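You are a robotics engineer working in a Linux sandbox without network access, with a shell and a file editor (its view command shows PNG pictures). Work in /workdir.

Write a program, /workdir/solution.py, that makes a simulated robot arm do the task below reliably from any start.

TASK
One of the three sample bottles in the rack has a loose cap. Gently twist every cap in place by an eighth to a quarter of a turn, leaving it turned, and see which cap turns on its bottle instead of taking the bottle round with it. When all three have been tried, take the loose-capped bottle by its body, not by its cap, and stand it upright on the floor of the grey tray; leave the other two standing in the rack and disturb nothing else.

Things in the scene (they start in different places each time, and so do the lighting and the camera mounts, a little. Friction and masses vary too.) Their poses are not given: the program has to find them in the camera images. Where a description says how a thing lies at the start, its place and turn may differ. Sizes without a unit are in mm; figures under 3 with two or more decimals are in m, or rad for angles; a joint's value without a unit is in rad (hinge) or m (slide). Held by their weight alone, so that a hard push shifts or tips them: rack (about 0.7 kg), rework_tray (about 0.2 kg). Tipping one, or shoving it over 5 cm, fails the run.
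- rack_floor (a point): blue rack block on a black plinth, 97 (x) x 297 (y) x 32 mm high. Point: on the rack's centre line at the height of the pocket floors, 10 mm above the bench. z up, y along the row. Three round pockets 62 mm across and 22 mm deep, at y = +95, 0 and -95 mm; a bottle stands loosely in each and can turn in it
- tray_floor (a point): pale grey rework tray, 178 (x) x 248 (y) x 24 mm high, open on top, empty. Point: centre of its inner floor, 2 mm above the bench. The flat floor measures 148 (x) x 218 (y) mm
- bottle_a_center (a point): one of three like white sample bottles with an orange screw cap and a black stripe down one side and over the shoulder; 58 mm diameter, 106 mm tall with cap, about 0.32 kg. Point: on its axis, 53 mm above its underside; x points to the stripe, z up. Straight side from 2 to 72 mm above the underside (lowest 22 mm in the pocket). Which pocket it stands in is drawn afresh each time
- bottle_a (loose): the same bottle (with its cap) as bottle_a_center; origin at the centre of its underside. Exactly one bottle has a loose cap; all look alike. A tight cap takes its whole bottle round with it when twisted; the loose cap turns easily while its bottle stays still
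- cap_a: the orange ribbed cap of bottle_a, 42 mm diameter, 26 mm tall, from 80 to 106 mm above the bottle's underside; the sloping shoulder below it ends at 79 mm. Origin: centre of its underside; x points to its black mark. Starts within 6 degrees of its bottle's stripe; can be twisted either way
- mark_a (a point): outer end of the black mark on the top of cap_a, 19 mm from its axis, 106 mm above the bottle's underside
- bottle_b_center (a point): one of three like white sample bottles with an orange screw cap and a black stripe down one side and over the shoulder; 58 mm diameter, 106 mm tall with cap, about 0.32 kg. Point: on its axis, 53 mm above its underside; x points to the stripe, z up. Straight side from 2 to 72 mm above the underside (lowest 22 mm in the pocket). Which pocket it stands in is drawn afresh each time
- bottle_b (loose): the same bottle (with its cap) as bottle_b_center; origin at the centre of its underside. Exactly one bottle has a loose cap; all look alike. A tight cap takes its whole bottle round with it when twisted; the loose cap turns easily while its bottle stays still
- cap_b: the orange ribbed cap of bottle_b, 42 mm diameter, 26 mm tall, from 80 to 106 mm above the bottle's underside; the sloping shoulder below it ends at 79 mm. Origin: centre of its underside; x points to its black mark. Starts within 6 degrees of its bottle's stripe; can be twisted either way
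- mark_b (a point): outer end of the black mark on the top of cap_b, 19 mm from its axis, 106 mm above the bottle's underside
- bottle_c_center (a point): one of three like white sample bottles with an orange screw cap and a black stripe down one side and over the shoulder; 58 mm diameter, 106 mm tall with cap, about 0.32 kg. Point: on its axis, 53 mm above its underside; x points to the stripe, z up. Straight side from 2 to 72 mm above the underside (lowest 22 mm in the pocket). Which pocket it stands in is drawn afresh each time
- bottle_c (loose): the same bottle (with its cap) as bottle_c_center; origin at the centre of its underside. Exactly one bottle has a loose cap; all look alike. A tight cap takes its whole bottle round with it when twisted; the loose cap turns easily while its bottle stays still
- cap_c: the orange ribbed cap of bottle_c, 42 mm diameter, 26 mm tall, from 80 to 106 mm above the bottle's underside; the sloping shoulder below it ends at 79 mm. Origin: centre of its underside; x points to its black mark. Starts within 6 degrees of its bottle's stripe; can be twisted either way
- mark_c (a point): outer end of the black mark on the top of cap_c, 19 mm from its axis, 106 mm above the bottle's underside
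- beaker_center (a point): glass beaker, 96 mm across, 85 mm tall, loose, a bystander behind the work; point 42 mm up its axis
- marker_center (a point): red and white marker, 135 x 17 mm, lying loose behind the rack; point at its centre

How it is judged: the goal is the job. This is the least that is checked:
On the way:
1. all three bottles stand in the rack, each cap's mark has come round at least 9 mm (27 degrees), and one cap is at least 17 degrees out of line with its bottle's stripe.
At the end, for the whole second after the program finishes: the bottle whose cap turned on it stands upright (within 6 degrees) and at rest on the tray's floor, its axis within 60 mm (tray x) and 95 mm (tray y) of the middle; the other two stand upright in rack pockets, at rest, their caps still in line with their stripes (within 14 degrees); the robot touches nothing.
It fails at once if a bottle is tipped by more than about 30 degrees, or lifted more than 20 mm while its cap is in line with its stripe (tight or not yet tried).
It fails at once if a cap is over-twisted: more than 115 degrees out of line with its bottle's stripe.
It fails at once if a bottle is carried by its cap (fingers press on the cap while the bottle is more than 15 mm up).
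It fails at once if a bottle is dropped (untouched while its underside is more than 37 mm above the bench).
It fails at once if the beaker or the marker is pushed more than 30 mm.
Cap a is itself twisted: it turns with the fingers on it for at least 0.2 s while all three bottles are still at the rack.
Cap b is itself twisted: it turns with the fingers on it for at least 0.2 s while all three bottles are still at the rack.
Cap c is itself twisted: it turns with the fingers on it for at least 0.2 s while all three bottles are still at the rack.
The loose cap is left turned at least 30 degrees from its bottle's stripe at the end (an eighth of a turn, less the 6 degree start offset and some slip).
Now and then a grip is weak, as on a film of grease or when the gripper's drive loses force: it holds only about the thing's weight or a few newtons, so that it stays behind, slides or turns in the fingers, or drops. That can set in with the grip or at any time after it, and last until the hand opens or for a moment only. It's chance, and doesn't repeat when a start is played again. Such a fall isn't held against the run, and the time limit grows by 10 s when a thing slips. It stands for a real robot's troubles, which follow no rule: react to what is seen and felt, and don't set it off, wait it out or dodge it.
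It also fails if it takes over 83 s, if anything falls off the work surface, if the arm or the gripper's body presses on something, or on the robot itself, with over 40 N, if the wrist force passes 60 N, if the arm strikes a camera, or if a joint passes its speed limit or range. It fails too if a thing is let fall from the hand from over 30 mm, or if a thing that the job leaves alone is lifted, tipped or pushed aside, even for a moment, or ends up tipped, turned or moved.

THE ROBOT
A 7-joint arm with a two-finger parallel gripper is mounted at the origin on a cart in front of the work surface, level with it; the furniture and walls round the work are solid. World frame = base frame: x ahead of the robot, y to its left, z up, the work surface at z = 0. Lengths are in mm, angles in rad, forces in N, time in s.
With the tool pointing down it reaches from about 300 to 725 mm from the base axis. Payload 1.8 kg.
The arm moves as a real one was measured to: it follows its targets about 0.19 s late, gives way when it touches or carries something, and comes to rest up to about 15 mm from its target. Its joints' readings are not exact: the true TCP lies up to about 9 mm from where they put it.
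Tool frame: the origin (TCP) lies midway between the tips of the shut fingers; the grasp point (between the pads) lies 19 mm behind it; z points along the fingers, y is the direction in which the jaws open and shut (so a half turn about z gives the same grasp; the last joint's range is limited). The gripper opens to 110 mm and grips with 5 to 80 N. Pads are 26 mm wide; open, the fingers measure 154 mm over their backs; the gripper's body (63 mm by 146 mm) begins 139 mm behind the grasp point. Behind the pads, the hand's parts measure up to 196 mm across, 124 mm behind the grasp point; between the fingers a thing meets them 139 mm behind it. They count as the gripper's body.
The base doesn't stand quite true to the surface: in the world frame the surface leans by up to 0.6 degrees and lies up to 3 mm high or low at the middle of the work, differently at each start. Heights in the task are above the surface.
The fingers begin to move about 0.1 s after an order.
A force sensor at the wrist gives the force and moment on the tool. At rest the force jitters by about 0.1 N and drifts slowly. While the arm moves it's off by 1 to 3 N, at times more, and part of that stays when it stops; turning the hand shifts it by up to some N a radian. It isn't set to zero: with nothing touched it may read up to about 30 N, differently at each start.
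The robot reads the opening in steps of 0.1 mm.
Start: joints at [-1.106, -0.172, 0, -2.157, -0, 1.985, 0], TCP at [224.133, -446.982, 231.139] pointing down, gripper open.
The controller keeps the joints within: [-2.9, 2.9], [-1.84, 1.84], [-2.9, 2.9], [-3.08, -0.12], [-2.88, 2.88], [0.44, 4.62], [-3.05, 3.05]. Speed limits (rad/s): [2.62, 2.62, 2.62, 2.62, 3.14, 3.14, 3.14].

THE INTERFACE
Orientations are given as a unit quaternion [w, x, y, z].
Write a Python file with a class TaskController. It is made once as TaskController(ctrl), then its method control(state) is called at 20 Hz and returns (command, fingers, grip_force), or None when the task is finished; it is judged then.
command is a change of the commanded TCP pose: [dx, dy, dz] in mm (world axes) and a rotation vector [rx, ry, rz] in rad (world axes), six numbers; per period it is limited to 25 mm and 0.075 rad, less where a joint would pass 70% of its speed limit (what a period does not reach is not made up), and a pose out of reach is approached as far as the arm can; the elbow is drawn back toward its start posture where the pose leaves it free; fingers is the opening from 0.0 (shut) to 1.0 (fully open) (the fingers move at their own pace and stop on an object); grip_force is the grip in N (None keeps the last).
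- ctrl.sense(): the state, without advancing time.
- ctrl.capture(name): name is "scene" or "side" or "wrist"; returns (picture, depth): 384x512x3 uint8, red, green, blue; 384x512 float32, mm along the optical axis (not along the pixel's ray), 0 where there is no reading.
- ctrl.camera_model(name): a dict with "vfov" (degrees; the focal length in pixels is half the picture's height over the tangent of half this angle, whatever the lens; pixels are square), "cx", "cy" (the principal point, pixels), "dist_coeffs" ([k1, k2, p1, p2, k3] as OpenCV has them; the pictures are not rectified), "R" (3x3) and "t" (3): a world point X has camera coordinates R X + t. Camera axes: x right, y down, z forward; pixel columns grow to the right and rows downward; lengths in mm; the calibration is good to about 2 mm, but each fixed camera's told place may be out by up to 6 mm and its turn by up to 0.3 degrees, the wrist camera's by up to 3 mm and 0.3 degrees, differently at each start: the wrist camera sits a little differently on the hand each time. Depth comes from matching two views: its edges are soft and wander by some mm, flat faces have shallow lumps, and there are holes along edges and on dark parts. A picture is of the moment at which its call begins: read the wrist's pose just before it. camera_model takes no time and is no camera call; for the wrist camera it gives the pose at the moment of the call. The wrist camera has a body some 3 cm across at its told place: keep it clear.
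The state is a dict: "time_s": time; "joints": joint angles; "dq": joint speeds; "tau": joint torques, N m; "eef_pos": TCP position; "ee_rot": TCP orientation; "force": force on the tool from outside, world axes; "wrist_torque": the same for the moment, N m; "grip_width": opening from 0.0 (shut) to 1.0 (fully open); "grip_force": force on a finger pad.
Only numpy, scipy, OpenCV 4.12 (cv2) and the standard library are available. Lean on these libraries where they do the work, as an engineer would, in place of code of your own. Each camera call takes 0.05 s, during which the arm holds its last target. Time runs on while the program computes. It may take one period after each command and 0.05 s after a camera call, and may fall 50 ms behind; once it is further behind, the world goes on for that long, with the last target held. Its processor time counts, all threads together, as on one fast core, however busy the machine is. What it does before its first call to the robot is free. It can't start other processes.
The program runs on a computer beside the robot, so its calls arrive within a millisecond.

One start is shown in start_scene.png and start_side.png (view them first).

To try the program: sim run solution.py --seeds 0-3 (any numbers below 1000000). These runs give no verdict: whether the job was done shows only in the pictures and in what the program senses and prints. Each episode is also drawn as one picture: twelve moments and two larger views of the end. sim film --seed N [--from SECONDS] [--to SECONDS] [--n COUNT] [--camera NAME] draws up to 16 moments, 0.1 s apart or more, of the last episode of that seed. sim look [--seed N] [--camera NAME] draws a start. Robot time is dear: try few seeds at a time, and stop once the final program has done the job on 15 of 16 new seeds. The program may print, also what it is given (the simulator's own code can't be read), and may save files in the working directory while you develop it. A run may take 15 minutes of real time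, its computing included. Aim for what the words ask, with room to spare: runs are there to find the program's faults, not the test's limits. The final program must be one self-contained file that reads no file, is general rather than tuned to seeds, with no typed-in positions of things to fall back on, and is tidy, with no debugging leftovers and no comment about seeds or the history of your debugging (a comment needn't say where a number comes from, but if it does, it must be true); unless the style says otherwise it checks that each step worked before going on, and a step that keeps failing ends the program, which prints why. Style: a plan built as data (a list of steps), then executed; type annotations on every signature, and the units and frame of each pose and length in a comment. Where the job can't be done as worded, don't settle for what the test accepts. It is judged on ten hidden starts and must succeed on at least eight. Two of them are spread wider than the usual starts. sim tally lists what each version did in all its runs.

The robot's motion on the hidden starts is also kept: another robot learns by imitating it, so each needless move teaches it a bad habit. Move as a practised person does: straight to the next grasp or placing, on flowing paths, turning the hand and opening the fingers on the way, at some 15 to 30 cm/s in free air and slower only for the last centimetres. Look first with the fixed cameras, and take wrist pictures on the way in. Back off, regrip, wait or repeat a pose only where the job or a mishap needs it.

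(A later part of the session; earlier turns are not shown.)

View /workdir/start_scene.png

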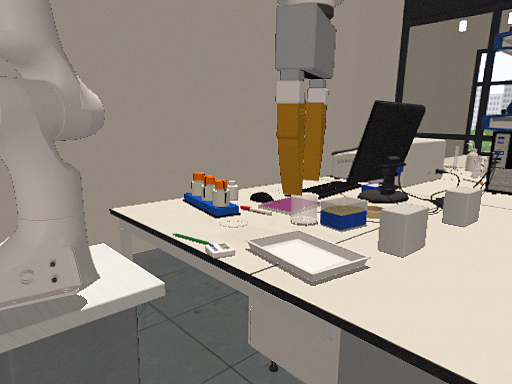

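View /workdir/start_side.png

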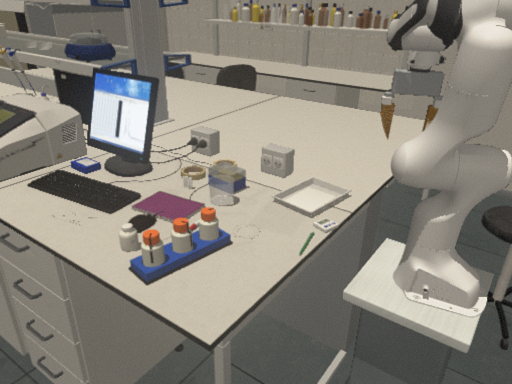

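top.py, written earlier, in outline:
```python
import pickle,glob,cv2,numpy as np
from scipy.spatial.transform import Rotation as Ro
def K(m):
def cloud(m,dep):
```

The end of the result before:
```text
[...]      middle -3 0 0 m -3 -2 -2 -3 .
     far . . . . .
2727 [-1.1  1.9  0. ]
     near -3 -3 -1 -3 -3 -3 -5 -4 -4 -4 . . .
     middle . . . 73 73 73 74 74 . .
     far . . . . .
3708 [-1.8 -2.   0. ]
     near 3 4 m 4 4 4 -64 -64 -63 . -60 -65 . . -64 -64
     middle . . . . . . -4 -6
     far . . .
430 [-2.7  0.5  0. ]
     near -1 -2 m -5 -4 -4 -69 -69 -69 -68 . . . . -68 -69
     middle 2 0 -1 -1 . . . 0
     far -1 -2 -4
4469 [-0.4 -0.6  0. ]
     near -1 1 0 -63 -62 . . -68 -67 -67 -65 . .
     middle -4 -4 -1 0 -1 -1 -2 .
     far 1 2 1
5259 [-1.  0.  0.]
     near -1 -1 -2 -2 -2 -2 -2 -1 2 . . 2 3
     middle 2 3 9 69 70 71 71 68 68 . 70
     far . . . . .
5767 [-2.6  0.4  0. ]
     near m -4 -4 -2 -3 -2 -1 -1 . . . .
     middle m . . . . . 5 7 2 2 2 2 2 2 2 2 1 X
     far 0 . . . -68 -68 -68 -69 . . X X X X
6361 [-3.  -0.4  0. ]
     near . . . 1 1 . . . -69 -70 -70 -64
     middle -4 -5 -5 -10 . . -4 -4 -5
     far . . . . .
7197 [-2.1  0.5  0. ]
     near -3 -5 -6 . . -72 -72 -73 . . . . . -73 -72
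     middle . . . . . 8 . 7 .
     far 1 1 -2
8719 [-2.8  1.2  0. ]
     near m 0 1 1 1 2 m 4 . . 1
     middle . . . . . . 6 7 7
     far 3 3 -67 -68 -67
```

```bash
cd /workdir; sed -n '1,85p;330,800p' solution.py | cut -c1-150 | head -c 29000; awk 'length>120{print FILENAME": "FNR}' solution.py
```

```bash
cd /workdir; sed -n '/def twist(/,$p' solution.py; cat > sc.py <<'E'
import solution as S,numpy as np
from top import D
o=S.best_match
def bm(i,t):
    r=o(i,t);i2=i.copy();c=((r[1]-S.MAP_CORNER)/6).astype(int);i2[max(c[0]-22,0):c[0]+22,c[1]-26:c[1]+26]=0;print('%.2f (next %.2f)'%(r[0],o(i2,t)[0]),end='  ');return r
S.best_match=bm
for d in D: S.find_layout([S.View(S.Camera(d[n][0]),*d[n][1:],np.ones((384,512),'u1')) for n in('scene','side')]);print()
E
python3 sc.py
```

```text
"""Twist the three caps, see which one is loose, and stand that bottle in the tray.

Units: lengths in mm, angles in rad, forces in N, times in s.
Frames: positions are in the world (base) frame unless a comment says "tool frame".
A pose is [x, y, z, yaw]: the TCP in the world frame, the fingers pointing down, and the
heading of the tool's x axis (the side that carries the wrist camera) about world z.
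"""
from __future__ import annotations

from collections import deque
from dataclasses import dataclass, field
from typing import Any, Callable, Generator, Iterator

import cv2
import numpy as np
from scipy.ndimage import gaussian_filter1d, grey_closing, uniform_filter1d
from scipy.optimize import least_squares
from scipy.signal import correlate
from scipy.spatial.transform import Rotation

cv2.setNumThreads(1)

Array = np.ndarray
Command = tuple[Array, float, float]  # TCP change (mm, rad, world axes), opening 0..1, grip in N
Motion = Generator[Command, None, Any]

# The things (mm).
CAP_RADIUS = 21.0
CAP_HEIGHT = 26.0
BODY_RADIUS = 29.0
BOTTLE_HEIGHT = 106.0
SHOULDER_DEPTHS = (27.0, 34.0)  # upper and lower edge of the shoulder, below the cap's top
PITCH = 95.0                    # between pockets
POCKET_FLOOR = 10.0             # above the bench
RACK_HEIGHT = 32.0              # above the bench
RACK_HALF = np.array([48.5, 148.5])        # rack frame x, y
TRAY_HALF = np.array([89.0, 124.0])        # outside; tray frame x, y
TRAY_FLOOR_HALF = np.array([74.0, 109.0])  # flat floor; tray frame x, y
TRAY_FLOOR = 2.0                # above the bench
TRAY_HEIGHT = 24.0              # above the bench

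# The robot.
PERIOD = 0.05        # s
LAG = 0.25           # s by which the arm trails its target, on average
MAX_STEP = 24.0      # mm per period
MAX_TURN = 0.072     # rad per period
STROKE = 110.0       # mm, full opening
WRIST_RANGE = 2.75   # rad of the last joint that the plan may use
REACH = (300.0, 725.0)  # mm from the base axis
# Hull of one finger (mm, tool frame, y counted outward from its pad).
FINGER_HULL = np.array([[s * x, y, z] for s in (-1, 1) for x, y, z in
                        ((13.5, 0, 0), (13.5, 3, 0), (17, 27, -70), (16, 0, -150), (19, 45, -150))], float)
PALM_ROW = 355       # the gripper's body fills the wrist picture below this pixel row

# The way the job is done.
TWIST = np.radians(66.0)        # midway between an eighth and a quarter of a turn
TWIST_ENOUGH = np.radians(50.0)
TWIST_MOST = np.radians(86.0)
IN_LINE = np.radians(20.0)      # mark to stripe, tight cap
OUT_OF_LINE = np.radians(35.0)  # mark to stripe, loose cap
CAP_GRIP_DEPTH = 17.0           # mm, TCP below the cap's top
BODY_GRIP_DEPTH = 70.0          # mm, TCP below the cap's top
CAP_OPENING = 82.0              # mm
BODY_OPENING = 100.0            # mm
CAP_SHUT = 30.0                 # mm
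BODY_SHUT = 47.0                # mm; wider than the cap, so a sliding bottle is never held by it
CAP_FORCE = 15.0                # N
BODY_FORCE = 40.0               # N
FIRM_FORCE = 70.0               # N, once the bottle has slipped
SEAT_FORCE = 2.0                # N, downward, keeps a bottle on its pocket floor while twisting
TOUCH_FORCE = 3.5               # N, rise that tells a carried bottle has landed
BUMP_FORCE = 15.0               # N, change that stops a move
SLIP = 6.0                      # mm by which a bottle must sink in the fingers to count as slipping
CLEARANCE = 20.0                # mm, above whatever the fingers pass over
CARRY_CLEARANCE = 26.0          # mm, above whatever the bottle passes over
SPEED = 280.0                   # mm/s in free air
CARRY_SPEED = 240.0             # mm/s
NEAR_SPEED = 32.0               # mm/s next to a contact; it rises with the distance from it
ACCELERATION = 650.0            # mm/s^2
TWIST_SPEED = 1.3               # rad/s at the peak
LOOK_INTERVAL = 0.22            # s between wrist pictures on the move
# Radius (mm) searched for a cap that was: dropped; surveyed; placed by a neighbour; seen from the wrist.
LOST, ROUGH, FAIR, FINE = 90.0, 45.0, 30.0, 20.0
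TRIES = 3

    """1 at the clear pixels that could show a cap within radius sideways and rise up or down (mm) of guess."""
    bounds = rings(guess, np.full(2, radius + CAP_RADIUS + 5), np.array([-rise, rise + CAP_HEIGHT]))[::10]
    window = np.zeros_like(view.clear)
    cv2.fillConvexPoly(window, cv2.convexHull(view.camera.project(bounds).reshape(-1, 2).astype(np.int32)), 1)
    return window & view.clear


def cap_face(view: View, guess: Array, radius: float, rise: float) -> Array | None:
    """Rough centre (mm, world) of a cap's flat top, from depth, within radius and rise (mm) of guess."""
    points = view.points(orange(view.picture) & (search_window(view, guess, radius, rise) > 0))
    near = points[(np.linalg.norm(points[:, :2] - guess[:2], axis=1) < radius + CAP_RADIUS)
                  & (np.abs(points[:, 2] - guess[2]) < rise)]
    if len(near) < 200:
        return None
    level = np.percentile(near[:, 2], 70, method="nearest")
    return np.median(near[np.abs(near[:, 2] - level) < 3.0], axis=0)


def locate_cap(view: View, guess: Array, radius: float, rise: float = 24.0) -> Array | None:
    """Centre (mm, world) of the top of an upright cap within radius sideways and rise up or down of guess."""
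    face = cap_face(view, guess, radius, rise)
    if face is None:
        return None
    start, z = face[:2], float(face[2])
    window = search_window(view, face, 10.0, 3.0)
    coloured = orange(view.picture) & (window > 0)

    # The rays through the cap's outline graze a cylinder of the cap's size.
    outline = cv2.morphologyEx(coloured.astype(np.uint8), cv2.MORPH_GRADIENT,
                               cv2.getStructuringElement(cv2.MORPH_CROSS, (3, 3)))
    rows, columns = np.nonzero(outline & cv2.erode(window, np.ones((5, 5), np.uint8)))
    if len(rows) < 100:
        return None
    rays = view.camera.rays(np.c_[columns, rows])
    upper, lower = view.camera.at_height(rays, z), view.camera.at_height(rays, z - CAP_HEIGHT)
    close = np.abs(segment_distance(start, upper, lower) - CAP_RADIUS) < 8.0
    if close.sum() < 100:
        return None
    upper, lower = upper[close], lower[close]
    fit = least_squares(lambda centre: segment_distance(centre, upper, lower) - CAP_RADIUS,
                        start, loss="cauchy", f_scale=1.0, max_nfev=15)
    if (np.abs(fit.fun) < 1.5).mean() < 0.5 or np.linalg.norm(fit.x - guess[:2]) > radius:
        return None
    return np.r_[fit.x, z]


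def darkest_bearing(darkness: Array) -> float | None:
    """Bearing (rad) of the middle of the black band in a profile (0..1) over BEARINGS."""
    smooth = uniform_filter1d(darkness, 3, mode="wrap")
    if smooth.max() < 0.55:
        return None
    peak = BEARINGS[smooth.argmax()]
    offsets = wrap(BEARINGS - peak)
    return float(peak + np.average(offsets, weights=darkness * (np.abs(offsets) < 0.3)))


def mark_bearing(view: View, top: Array) -> float | None:
    """Bearing (rad, world) of the black mark on the cap at top (mm, world)."""
    colour, clear = view.sample(rings(top, np.arange(9.0, 17.0), np.zeros(8)))
    if clear.mean() < 0.7:
        return None
    chroma = colour[..., 0].astype(float) - colour[..., 2]  # glare turns the mark grey, but never orange
    return darkest_bearing(((chroma < 0.6 * np.percentile(chroma[clear], 25)) & clear).mean(1))


def stripe_profile(view: View, top: Array, others: list[Array]) -> Array:
    """Blackness (0..1) over BEARINGS of the shoulder of the bottle at top (mm, world); NaN where hidden."""
    radii = np.arange(24.0, 28.1, 0.5)
    points = rings(top, radii, np.interp(radii, (CAP_RADIUS, BODY_RADIUS), SHOULDER_DEPTHS))
    colour, clear = view.sample(points)
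    rays = points.reshape(-1, 3) - view.camera.origin
    for cap in [top, *others]:
        upper, lower = (view.camera.at_height(rays, cap[2] - depth) for depth in (0.0, CAP_HEIGHT))
        clear &= (segment_distance(cap[:2], upper, lower) > CAP_RADIUS + 1.2).reshape(clear.shape)
    clear &= ~orange(colour) & (colour[..., 2] < colour[..., 0] + 25.0)  # neither cap nor blue rack
    count = clear.sum(1)
    if not count.any():
        return np.full(len(BEARINGS), np.nan)
    # Unlike a shadow, the stripe is narrow, and it is darker than white plastic gets in shade.
    value = colour.max(-1).astype(float)
    beside = grey_closing(np.where(clear, value, np.median(value[clear])), size=(15, 1), mode="wrap")
    black = (value < np.minimum(0.72 * beside, 100.0)) & clear
    return np.where(count >= 3, black.sum(1) / np.maximum(count, 1), np.nan)


@dataclass
class Bottle:
    """What is known of one bottle."""
    name: str
    top: Array                       # centre of the cap's top (mm, world)
    doubt: float = ROUGH             # mm by which top may be out sideways
    first_mark: float | None = None  # rad, world: the mark before the twist
    mark: float | None = None        # rad, world: the mark as last seen
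    shoulders: list[Array] = field(default_factory=list)  # stripe profiles since the twist

    def twisted_by(self) -> float:
        """How far (rad) the mark has come round."""
        return float(wrap(self.mark - self.first_mark))

    def shoulder(self) -> Array:
        """The mean stripe profile over BEARINGS; NaN where no view showed the shoulder."""
        profiles = np.ma.masked_invalid([np.full(len(BEARINGS), np.nan), *self.shoulders])
        return profiles.mean(0).filled(np.nan)

    def misalignment(self) -> float | None:
        """Angle (rad) between the mark and the stripe, if the stripe has been seen."""
        stripe = darkest_bearing(np.nan_to_num(self.shoulder()))
        return None if stripe is None else abs(float(wrap(self.mark - stripe)))

    def is_loose(self) -> bool | None:
        """Whether the cap turned on the bottle; None while the pictures leave it open."""
        angle = self.misalignment()
        if angle is not None:
            return True if angle > OUT_OF_LINE else False if angle < IN_LINE else None
        shoulder = self.shoulder()
        bare_now, bare_before = (bool(np.all(shoulder[np.abs(wrap(BEARINGS - mark)) < 0.1] < 0.3))
                                 for mark in (self.mark, self.first_mark))
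        return None if bare_now == bare_before else bare_now


# ---------------------------------------------------------------- moving

ALL_AXES, SIDEWAYS, NO_AXES = (1, 1, 1), (1, 1, 0), (0, 0, 0)  # flags for world x, y, z


class Path:
    """A timed path through corners (mm, world), which it rounds, turning from one yaw (rad) to another.

    The speed (mm/s) eases off toward the end if careful_end, and near the start if careful_start.
    """

    def __init__(self, corners: list[Array], yaws: tuple[float, float], speed: float,
                 careful_start: bool = False, careful_end: bool = False) -> None:
        rounding = 9.0  # mm
        line = np.array(corners, float)
        marks = np.r_[0, np.cumsum(np.linalg.norm(np.diff(line, axis=0), axis=1) + 1e-6)]  # mm
        spacing = np.linspace(0, marks[-1], int(marks[-1]) + 3)
        points = np.column_stack([np.interp(spacing, marks, axis) for axis in line.T])
        pad = int(4 * rounding) + 1
        padded = np.pad(points, ((pad, pad), (0, 0)), mode="reflect", reflect_type="odd")
        points = gaussian_filter1d(padded, rounding, axis=0)[pad:-pad]
        steps = np.linalg.norm(np.diff(points, axis=0), axis=1) + 1e-9
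        along = np.r_[0, np.cumsum(steps)]
        bend = np.linalg.norm(np.gradient(np.gradient(points, along, axis=0), along, axis=0), axis=1)  # 1/mm
        squares = np.minimum(speed ** 2, 1.5 * ACCELERATION / (bend + 1e-9))  # speed squared
        if careful_start:
            squares = np.minimum(squares, (NEAR_SPEED + 4.0 * along) ** 2)
        if careful_end:
            squares = np.minimum(squares, (NEAR_SPEED + 4.0 * (along[-1] - along)) ** 2)
        squares[[0, -1]] = 0.0
        gain = 2 * ACCELERATION * along
        squares = np.minimum(np.minimum.accumulate(squares - gain) + gain,
                             np.minimum.accumulate((squares + gain)[::-1])[::-1] - gain)
        speeds = np.sqrt(np.maximum(squares, 1e-6))
        times = np.r_[0, np.cumsum(2 * steps / (speeds[1:] + speeds[:-1]))]
        self.duration = max(float(times[-1]), 2.0 * abs(yaws[1] - yaws[0]) / TWIST_SPEED, PERIOD)  # s
        self.times, self.points, self.yaws = times * self.duration / times[-1], points, yaws

    def pose(self, time: float) -> Array:
        """The pose (mm, rad, world) at a time (s) from the path's start."""
        yaw = self.yaws[0] + (self.yaws[1] - self.yaws[0]) * ease(time / (0.8 * self.duration))
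        return np.r_[[np.interp(time, self.times, axis) for axis in self.points.T], yaw]


class Arm:
    """Sends poses to the robot, and trims out the distance by which the arm falls short of them."""

    def __init__(self, state: dict) -> None:
        self.state = state
        self.sent_position = np.array(state["eef_pos"], float)  # mm, world
        self.sent_rotation = tool_rotation(state)
        self.pose = np.r_[self.sent_position, heading(self.sent_rotation.apply([1, 0, 0]))]  # wanted now
        self.trim = np.zeros(3)                                 # mm, world axes
        self.history = deque([np.r_[self.time, self.sent_position]], maxlen=12)  # s, sent position
        self.forces = deque([np.array(state["force"])], maxlen=3)
        self.unloaded = self.force                              # N, just before the last grip closed
        self.speed = 0.0                                        # mm/s, measured
        self.opening = STROKE                                   # mm
        self.grip_force = CAP_FORCE                             # N

    def update(self, state: dict) -> None:
        """Take in this period's readings."""
        elapsed = max(state["time_s"] - self.time, PERIOD)
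        self.speed = float(np.linalg.norm(state["eef_pos"] - self.position)) / elapsed
        self.state = state
        self.forces.append(np.array(state["force"]))

    @property
    def time(self) -> float:
        """Time (s) of the last reading."""
        return float(self.state["time_s"])

    @property
    def position(self) -> Array:
        """The measured TCP (mm, world)."""
        return np.array(self.state["eef_pos"], float)

    @property
    def width(self) -> float:
        """The measured opening (mm)."""
        return float(self.state["grip_width"]) * STROKE

    @property
    def force(self) -> Array:
        """The wrist force (N, world axes), smoothed; it has an offset, so only changes count."""
        return np.mean(self.forces, axis=0)

    def expected_position(self) -> Array:
        """Where (mm, world) the targets sent so far would have put an arm with a lag but no friction."""
        times, *axes = np.array(self.history).T
        moments = self.time - LAG + np.linspace(-0.1, 0.1, 5)
        return np.array([np.interp(moments, times, axis).mean() for axis in axes])

    def send(self, pose: Array, trimmed: tuple[int, int, int] = ALL_AXES) -> Command:
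        """The command for this period toward a pose (mm, rad, world); the trim adapts on the flagged axes."""
        self.pose = np.array(pose, float)
        shortfall = limited(self.expected_position() - self.position, 18.0)
        share = 0.5 if self.speed > 30.0 else 1.0  # about half of the drag goes when the arm stops
        self.trim += 0.4 * (share * shortfall - self.trim) * trimmed
        step = limited(self.pose[:3] + self.trim - self.sent_position, MAX_STEP)
        rotation = Rotation.from_euler("xz", [np.pi, self.pose[3]])
        turn = limited((rotation * self.sent_rotation.inv()).as_rotvec(), MAX_TURN)
        self.sent_position += step
        self.history.append(np.r_[self.time, self.sent_position])
        self.sent_rotation = Rotation.from_rotvec(turn) * self.sent_rotation
        return np.r_[step, turn], self.opening / STROKE, self.grip_force

    def holds(self, width: float) -> bool:
        """Whether the pads rest on a thing of about this width (mm); they sink in a little."""
        return width - 7.5 < self.width < width + 3.0

    def shut(self, opening: float, force: float, width: float) -> Motion:
        """Shut toward an opening (mm); True once the pads press with the force (N) on a thing of width (mm)."""
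        self.opening, self.grip_force = opening, force
        start = self.time
        while self.time - start < 1.0:
            if self.width > width + 3.0:
                self.unloaded = self.force
            if self.holds(width) and self.state["grip_force"] > 0.7 * force:
                return True
            yield self.send(self.pose, SIDEWAYS)
        return False

    def release(self, opening: float) -> Motion:
        """Open to an opening (mm), waiting only until the pads are clear of what they held."""
        self.opening = opening
        start, clear = self.time, min(self.width + 10.0, opening - 2.0)
        while self.width < clear:
            if self.time - start > 1.5:
                raise StepFailed("the fingers do not open")
            yield self.send(self.pose, NO_AXES)


# ---------------------------------------------------------------- the job

@dataclass(frozen=True)
class Step:
    """One entry of the plan: an action, which checks its own result, and its arguments."""
    name: str
    action: Callable[..., Motion]
    arguments: tuple = ()


class TaskController:
    """Surveys the bench, builds the plan and carries it out."""

    def __init__(self, ctrl: Any) -> None:
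        self.ctrl = ctrl
        self.arm = Arm(ctrl.sense())
        self.mount = np.zeros(3)   # mm, tool frame: error of the wrist camera's told place
        self.last_look = -np.inf   # s
        self.layout: Layout | None = None
        self.bottles: list[Bottle] = []
        self.loose: Bottle | None = None
        self.commands = self.run()

    def control(self, state: dict) -> Command | None:
        """The next command, or None when the program is over."""
        self.arm.update(state)
        return next(self.commands, None)

    def run(self) -> Iterator[Command]:
        """Execute the plan, and stop with the reason at a step that fails."""
        name = "survey the bench"
        try:
            self.survey()
            for step in self.plan():
                name = step.name
                yield from step.action(*step.arguments)
            print(f"Done: the {self.loose.name} bottle had the loose cap and stands in the tray.")
        except StepFailed as reason:
            print(f"Stopped at '{name}': {reason}.")

    def plan(self) -> list[Step]:
        """The steps of the job. The twists alternate in direction, so the wrist never has to unwind."""
        near, middle, far = self.bottles
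        # Yaws (rad, world). At `across` the jaws lie across the row and the camera trails the hand.
        bearing = heading(far.top)
        across = bearing - float(np.clip(wrap(bearing - heading(near.top - far.top)),
                                         TWIST - WRIST_RANGE, WRIST_RANGE))
        aslant = across + TWIST
        return [
            Step("twist the near cap", self.try_cap, (near, aslant, across)),
            Step("twist the middle cap", self.try_cap, (middle, across, aslant)),
            Step("twist the far cap", self.try_cap, (far, aslant, across)),
            Step("tell which cap is loose", self.choose_loose, (across,)),
            Step("stand the loose-capped bottle in the tray", self.move_to_tray, (across,)),
        ]

    # ---- seeing

    def fixed_view(self, name: str) -> View:
        """A picture from a fixed camera."""
        camera = Camera(self.ctrl.camera_model(name))
        return View(camera, *self.ctrl.capture(name), np.ones((384, 512), np.uint8))

    def wrist_camera(self) -> tuple[Camera, dict]:
        """The wrist camera as it stands now, corrected for its mount, and the state that goes with it."""
        state, camera = self.ctrl.sense(), Camera(self.ctrl.camera_model("wrist"))
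        camera.origin = camera.origin - tool_rotation(state).apply(self.mount)
        return camera, state

    def wrist_view(self) -> tuple[View, dict]:
        """A wrist picture, and the state in which it was taken."""
        camera, state = self.wrist_camera()
        view = View(camera, *self.ctrl.capture("wrist"), hand_mask(camera, state))
        self.arm.state = self.ctrl.sense()
        self.last_look = self.arm.time
        return view, state

    def survey(self) -> None:
        """Calibrate the wrist camera on the fingertips, and find the bottles and the tray."""
        self.mount = mount_error(*self.wrist_view())
        for tries_left in reversed(range(TRIES)):
            try:
                self.layout = find_layout([self.fixed_view("scene"), self.fixed_view("side")])
                break
            except StepFailed:
                if not tries_left:
                    raise
        self.arm.state = self.ctrl.sense()
        caps = sorted(self.layout.caps, key=lambda cap: np.linalg.norm(cap - self.arm.position))
        self.bottles = [Bottle(name, cap) for name, cap in zip(("near", "middle", "far"), caps)]

    def look(self, target: Bottle) -> bool:
        """Take a wrist picture and note what it shows; True if it showed the target's cap and mark."""
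        view, _ = self.wrist_view()
        seen = False
        for bottle in self.bottles:
            undecided = bottle.first_mark is not None and bottle.misalignment() is None
            if not (bottle is target or undecided) or not cap_in_view(view.camera, view.clear, bottle.top):
                continue
            top = locate_cap(view, bottle.top, bottle.doubt)
            if top is None:
                continue
            if bottle is target:
                for other in self.bottles:
                    if other is not bottle and min(other.doubt, bottle.doubt) > FINE:
                        other.top, other.doubt = other.top + top - bottle.top, FAIR
                mark = mark_bearing(view, top)
                seen = mark is not None
                bottle.top, bottle.doubt, bottle.mark = top, FINE, mark if seen else bottle.mark
            if bottle.first_mark is not None:
                others = [other.top for other in self.bottles if other is not bottle]
                bottle.shoulders.append(stripe_profile(view, top, others))
        return seen

    def look_until_seen(self, bottle: Bottle) -> Motion:
        """Look at a bottle from where the hand is, until its cap and mark are made out."""
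        for _ in range(TRIES):
            if self.look(bottle):
                return
            yield self.arm.send(self.arm.pose, NO_AXES)
        raise StepFailed(f"the wrist camera does not show the {bottle.name} cap and its mark")

    # ---- reaching

    def route(self, goal: Array, yaw: float) -> list[Array]:
        """Corners (mm, world) from the hand to a goal, over the caps unless they pass between the open jaws."""
        start = self.arm.pose[:3]
        height = self.safe_height()
        travel = np.r_[goal[:2] - start[:2], 0.0]
        distance = float(np.linalg.norm(travel))
        astride = start[2] < height - CLEARANCE and all(
            abs(np.sin(angle - heading(travel))) < 0.25 for angle in (yaw, self.arm.pose[3]))
        if distance < 15.0 or astride:
            return [start, goal]
        leave = np.r_[start[:2], height] + limited(travel, 5.0) if start[2] < height else start
        arrive = np.r_[goal[:2], max(height + 0.08 * (distance - PITCH), height, goal[2])]
        return [start, leave, arrive, goal]

    def safe_height(self) -> float:
        """World z (mm) at which the fingertips clear every cap."""
        return max(bottle.top[2] for bottle in self.bottles) + CLEARANCE

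    def reach(self, bottle: Bottle, depth: float, yaw: float, opening: float) -> Motion:
        """Bring the fingers, open by opening (mm), to depth (mm) below a cap's top, at a yaw (rad, world).

        Wrist pictures steer the way in. True once the hand is there; False if it bumped or never got there.
        """
        arm = self.arm
        arm.opening = opening
        planned = bottle.top.copy()
        path = Path(self.route(planned - up(depth), yaw), (arm.pose[3], yaw), SPEED, careful_end=True)
        start, calm, seen = arm.time, arm.force, False
        waited, shift = 0.0, np.zeros(3)  # s; mm, world axes
        while arm.time - start < path.duration + 2.5 and np.linalg.norm(arm.force - calm) < BUMP_FORCE:
            arrived = arm.time - start - waited - path.duration  # s since the path's end
            if arm.time - self.last_look > LOOK_INTERVAL and (arrived < 0.1 or not seen):
                camera, state = self.wrist_camera()
                if arrived > -0.6 and not seen or cap_in_view(camera, hand_mask(camera, state), bottle.top):
                    seen |= self.look(bottle)
            miss = bottle.top - up(depth) - arm.position  # mm, world axes
            tolerance = 2.5 + 3.0 * np.clip(arrived - 0.4, 0.0, 1.0)  # mm
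            if seen and arrived > 0 and arm.speed < 45.0 and max(np.hypot(*miss[:2]), abs(miss[2]) / 2) < tolerance:
                return True
            shift += limited(0.5 * (bottle.top - planned - shift), 5.0)
            pose = path.pose(arm.time - start - waited + PERIOD) + np.r_[shift, 0.0]
            if bottle.doubt > FAIR and pose[2] < self.safe_height():  # never go down on an unseen cap
                waited, pose = waited + PERIOD, arm.pose
            yield arm.send(pose)
        return False

    def go(self, corners: list[Array], yaw: float) -> Motion:
        """Run through corners (mm, world) to a yaw (rad, world), until the arm has all but caught up."""
        arm = self.arm
        path, start = Path(corners, (arm.pose[3], yaw), SPEED), arm.time
        while arm.time - start < path.duration + LAG:
            yield arm.send(path.pose(arm.time - start + PERIOD))

    def rise_above(self, bottle: Bottle) -> Motion:
        """Draw the open fingers straight up, clear of a bottle's cap."""
        start = self.arm.pose[:3]
        end = np.r_[start[:2], max(bottle.top[2] + 1.5 * CLEARANCE, start[2])]
        yield from self.go([start, end], self.arm.pose[3])

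    def grasp(self, bottle: Bottle, yaw: float, by_cap: bool) -> Motion:
        """Take hold of a bottle's cap or body with the hand at a yaw (rad, world)."""
        depth, opening, grip = (
            (CAP_GRIP_DEPTH, CAP_OPENING, (CAP_SHUT, CAP_FORCE, 2 * CAP_RADIUS)) if by_cap else
            (BODY_GRIP_DEPTH, BODY_OPENING, (BODY_SHUT, BODY_FORCE, 2 * BODY_RADIUS)))
        for _ in range(TRIES):
            if not (yield from self.reach(bottle, depth, yaw, opening)):
                self.arm.pose[:3] = self.arm.position
                yield from self.rise_above(bottle)
                bottle.doubt = ROUGH
            elif (yield from self.arm.shut(*grip)):
                return
            else:
                yield from self.arm.release(opening)
        raise StepFailed(f"could not get hold of the {bottle.name} bottle's {'cap' if by_cap else 'body'}")

    # ---- twisting

    def twist(self, yaw: float) -> Motion:
        """Turn the hand in place to a yaw (rad, world), bearing down lightly; stops early if it binds."""
        arm = self.arm
        origin, start, sink = arm.pose.copy(), arm.time, 1.5
        duration = np.pi / 2 * abs(yaw - origin[3]) / TWIST_SPEED  # s
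        while arm.time - start < duration + LAG - 0.1 and np.linalg.norm(arm.force - arm.unloaded) < BUMP_FORCE:
            sink = float(np.clip(sink + 0.15 * (SEAT_FORCE + arm.unloaded[2] - arm.force[2]), -2.0, 6.0))  # mm
            turn = (yaw - origin[3]) * ease((arm.time - start + PERIOD) / duration)
            yield arm.send(origin + [0.0, 0.0, -sink, turn], SIDEWAYS)
        arm.pose[2] = origin[2]

    def try_cap(self, bottle: Bottle, start_yaw: float, end_yaw: float) -> Motion:
        """Twist a cap by turning the hand between two yaws (rad, world), making up for any slip."""
        wanted = end_yaw - start_yaw
        for _ in range(TRIES):
            yield from self.grasp(bottle, start_yaw, by_cap=True)
            if bottle.first_mark is None:
```

```text
    def twist(self, yaw: float) -> Motion:
        """Turn the hand in place to a yaw (rad, world), bearing down lightly; stops early if it binds."""
        arm = self.arm
        origin, start, sink = arm.pose.copy(), arm.time, 1.5
        duration = np.pi / 2 * abs(yaw - origin[3]) / TWIST_SPEED  # s
        while arm.time - start < duration + LAG - 0.1 and np.linalg.norm(arm.force - arm.unloaded) < BUMP_FORCE:
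            sink = float(np.clip(sink + 0.15 * (SEAT_FORCE + arm.unloaded[2] - arm.force[2]), -2.0, 6.0))  # mm
            turn = (yaw - origin[3]) * ease((arm.time - start + PERIOD) / duration)
            yield arm.send(origin + [0.0, 0.0, -sink, turn], SIDEWAYS)
        arm.pose[2] = origin[2]

    def try_cap(self, bottle: Bottle, start_yaw: float, end_yaw: float) -> Motion:
        """Twist a cap by turning the hand between two yaws (rad, world), making up for any slip."""
        wanted = end_yaw - start_yaw
        for _ in range(TRIES):
            yield from self.grasp(bottle, start_yaw, by_cap=True)
            if bottle.first_mark is None:
                bottle.first_mark = bottle.mark
            yield from self.twist(end_yaw)
            yield from self.arm.release(CAP_OPENING)
            bottle.shoulders.clear()
            yield from self.look_until_seen(bottle)
            if abs(bottle.twisted_by()) >= TWIST_ENOUGH:
                return
            start_yaw = end_yaw - (wanted - bottle.twisted_by())
        raise StepFailed(f"the cap came round by only {np.degrees(abs(bottle.twisted_by())):.0f} degrees")

    def verdict(self) -> Bottle | None:
        """The loose-capped bottle: the only one seen to be so, or the only one not seen to be tight."""
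        seen_loose = [bottle for bottle in self.bottles if bottle.is_loose()]
        candidates = seen_loose or [bottle for bottle in self.bottles if bottle.is_loose() is None]
        return candidates[0] if len(candidates) == 1 else None

    def choose_loose(self, yaw: float) -> Motion:
        """Decide from the pictures so far; if they leave it open, look straight down on each bottle."""
        for bottle in reversed(self.bottles):
            if self.verdict() is not None:
                break
            overhead = bottle.top + self.arm.position - self.wrist_camera()[0].origin
            overhead[2] = self.safe_height() + 2 * CLEARANCE
            yield from self.go(self.route(overhead, yaw), yaw)
            bottle.shoulders.clear()
            yield from self.look_until_seen(bottle)
        self.loose = self.verdict()
        if self.loose is None:
            raise StepFailed("the marks and stripes do not single out one loose cap")
        if (self.loose.misalignment() or np.pi) < OUT_OF_LINE:  # the bottle came part of the way with its cap
            done = self.loose.twisted_by()
            yield from self.try_cap(self.loose, yaw + done - np.sign(done) * TWIST_MOST, yaw)

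    # ---- carrying

    def carry_route(self, bottle: Bottle) -> list[Array]:
        """Corners (mm, world) for the held bottle's underside: the lowest clear arch to above the tray's middle."""
        start = bottle.top - up(BOTTLE_HEIGHT)
        bench = self.bench_height()
        line = self.layout.tray - start[:2]
        length = float(np.linalg.norm(line))
        clutter = self.layout.clutter
        clutter = clutter[segment_distance(clutter[:, :2], start[:2], self.layout.tray) < 80.0]
        clutter = clutter[np.linalg.norm(clutter[:, :2] - start[:2], axis=1) > BODY_RADIUS + 20.0]
        profile = [(0.0, start[2]), (length, start[2])]  # mm: distance along the line, least height there
        for distance in np.linspace(0.0, length, 60):
            place = start[:2] + line * distance / length
            heights = [bench + (RACK_HEIGHT if distance < length - 40.0 else TRAY_HEIGHT)]
            heights += [other.top[2] for other in self.bottles if other is not bottle
                        and np.linalg.norm(other.top[:2] - place) < 2 * BODY_RADIUS + 30.0]
            under = np.sort(clutter[np.linalg.norm(clutter[:, :2] - place, axis=1) < 2 * BODY_RADIUS + 10.0, 2])
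            heights += list(bench + under[-15:-14])  # the few highest points may be stray readings
            profile.append((distance, max(heights) + CARRY_CLEARANCE))
        hull = cv2.convexHull(np.array(profile, np.float32))[:, 0]
        arch = sorted((float(distance), float(z)) for distance, z in hull if z > start[2] + 1.0)
        return [np.r_[start[:2] + line * distance / length, z] for distance, z in arch]

    def bench_height(self) -> float:
        """World z (mm) of the bench at the rack, from the bottles that stay in it."""
        tops = [bottle.top[2] for bottle in self.bottles if bottle is not self.loose]
        return float(np.mean(tops)) - BOTTLE_HEIGHT - POCKET_FLOOR

    def sag(self, grip: Array) -> float | None:
        """How far (mm) the cap's top has sunk from grip (mm, tool frame); None if it is not to be seen there."""
        view, state = self.wrist_view()
        held = state["eef_pos"] + tool_rotation(state).apply(grip)
        face = cap_face(view, held - up(20.0), 3.0, 28.0)
        return None if face is None else float(held[2] - face[2])

    def carry(self, bottle: Bottle) -> Motion:
        """Carry the held bottle until it stands in the tray, is back where it stood, or has got away.

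        Leaves the best guess of its place in bottle.top, with a wide bottle.doubt if it got away.
        """
        arm = self.arm
        pickup, stand, yaw = arm.pose[:3].copy(), bottle.top.copy(), arm.pose[3]  # mm, mm, rad; world
        grip = tool_rotation(arm.state).inv().apply(stand - arm.position)         # mm, tool frame: cap's top
        to_hand = arm.position - stand + up(BOTTLE_HEIGHT)                        # mm, underside to TCP
        floor = np.r_[self.layout.tray, self.bench_height() + TRAY_FLOOR]         # mm, world
        corners = [corner + to_hand for corner in [*self.carry_route(bottle), floor + up(7.0)]]
        path = Path([pickup, *corners], (yaw, yaw), CARRY_SPEED, careful_start=True, careful_end=True)
        start = self.last_look = arm.time
        hanging = arm.force    # N, running mean while the bottle is in the air
        sunk, lift = 0.0, 0.0  # mm: the bottle's slip in the fingers, and the hand's rise to make up for it
        while arm.holds(2 * BODY_RADIUS):
            underside = arm.position - to_hand - up(sunk)  # mm, world
            if underside[2] < floor[2] + 16.0 and np.linalg.norm(underside[:2] - floor[:2]) < 25.0:
                if arm.force[2] - hanging[2] > TOUCH_FORCE:
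                    arm.pose[:3] = arm.position
                    bottle.top = np.r_[underside[:2], floor[2] + BOTTLE_HEIGHT]
                    return
            else:
                hanging = hanging + 0.15 * (arm.force - hanging)
                if arm.time - self.last_look > LOOK_INTERVAL:
                    sunk = self.sag(grip) or sunk
            if sunk > SLIP:
                moved = arm.position - to_hand + up(BOTTLE_HEIGHT - sunk) - stand  # mm, world axes
                if moved[2] < 12.0 and np.linalg.norm(moved[:2]) < 10.0:  # hardly left its place: set it back
                    if moved[2] > 3.0:
                        yield from self.go([arm.position, pickup + up(sunk)], yaw)
                    arm.pose[:3] = arm.position
                    return
                arm.grip_force = FIRM_FORCE
                lift += float(np.clip(sunk - lift, -5.0, 5.0))
            elapsed = arm.time - start + PERIOD
            if np.linalg.norm(arm.force - hanging) > 2 * BUMP_FORCE or elapsed > path.duration + 2.0:
                raise StepFailed("the bottle is blocked or finds no floor, so the hand keeps hold of it")
            creep = NEAR_SPEED * max(elapsed - path.duration + PERIOD, 0.0)  # mm beyond the path's end
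            yield arm.send(path.pose(elapsed) + [0.0, 0.0, lift - creep, 0.0])
        bottle.top = np.r_[(arm.position - to_hand)[:2], floor[2] + POCKET_FLOOR + BOTTLE_HEIGHT]
        bottle.doubt = LOST

    def find_again(self, bottle: Bottle) -> Motion:
        """Find a bottle that got away from the fingers, from above the place where it went."""
        yaw = self.arm.pose[3]
        others = [other.top for other in self.bottles if other is not bottle]
        for backing in (0.0, 40.0, 80.0):  # mm along the tool's -x, which brings the camera over the place
            if backing:
                vantage = np.r_[bottle.top[:2] - turned(np.array([backing, 0.0]), yaw),
                                self.safe_height() + backing]
                yield from self.go(self.route(vantage, yaw), yaw)
            view, _ = self.wrist_view()
            for other in others:
                outline = view.camera.project(rings(other, np.full(2, BODY_RADIUS), np.array([0.0, CAP_HEIGHT])))
                cv2.fillConvexPoly(view.clear, cv2.convexHull(outline.reshape(-1, 2).astype(np.int32)), 0)
            top = locate_cap(view, bottle.top, bottle.doubt)
            if top is not None:
                bottle.top, bottle.doubt = top, FINE
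                return
        raise StepFailed("the bottle slipped from the fingers and is not standing upright anywhere near")

    def stands_in_tray(self, bottle: Bottle) -> bool:
        """Whether a bottle's cap is where it would be with the bottle upright on the tray's floor."""
        height = bottle.top[2] - self.bench_height() - TRAY_FLOOR  # mm
        return self.layout.in_tray(bottle.top) and abs(height - BOTTLE_HEIGHT) < 12.0

    def move_to_tray(self, yaw: float) -> Motion:
        """Take the loose-capped bottle by its body to the tray, taking hold again if it slips."""
        bottle = self.loose
        for _ in range(TRIES + 1):
            yield from self.grasp(bottle, yaw, by_cap=False)
            yield from self.carry(bottle)
            yield from self.arm.release(BODY_OPENING)
            if bottle.doubt == LOST:
                yield from self.find_again(bottle)
            if self.layout.in_tray(bottle.top):
                yield from self.rise_above(bottle)
                yield from self.look_until_seen(bottle)
                if self.stands_in_tray(bottle):
                    return
        raise StepFailed("the bottle keeps slipping from the fingers")
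0.56 (next 0.01)  0.47 (next 0.14)  
0.57 (next 0.00)  0.52 (next 0.14)  
0.57 (next 0.01)  0.42 (next 0.13)  
0.56 (next 0.00)  0.58 (next 0.14)  
0.65 (next 0.00)  0.52 (next 0.13)  
0.65 (next 0.00)  0.62 (next 0.14)  
0.55 (next 0.00)  0.66 (next 0.12)  
0.57 (next 0.00)  0.59 (next 0.13)
```

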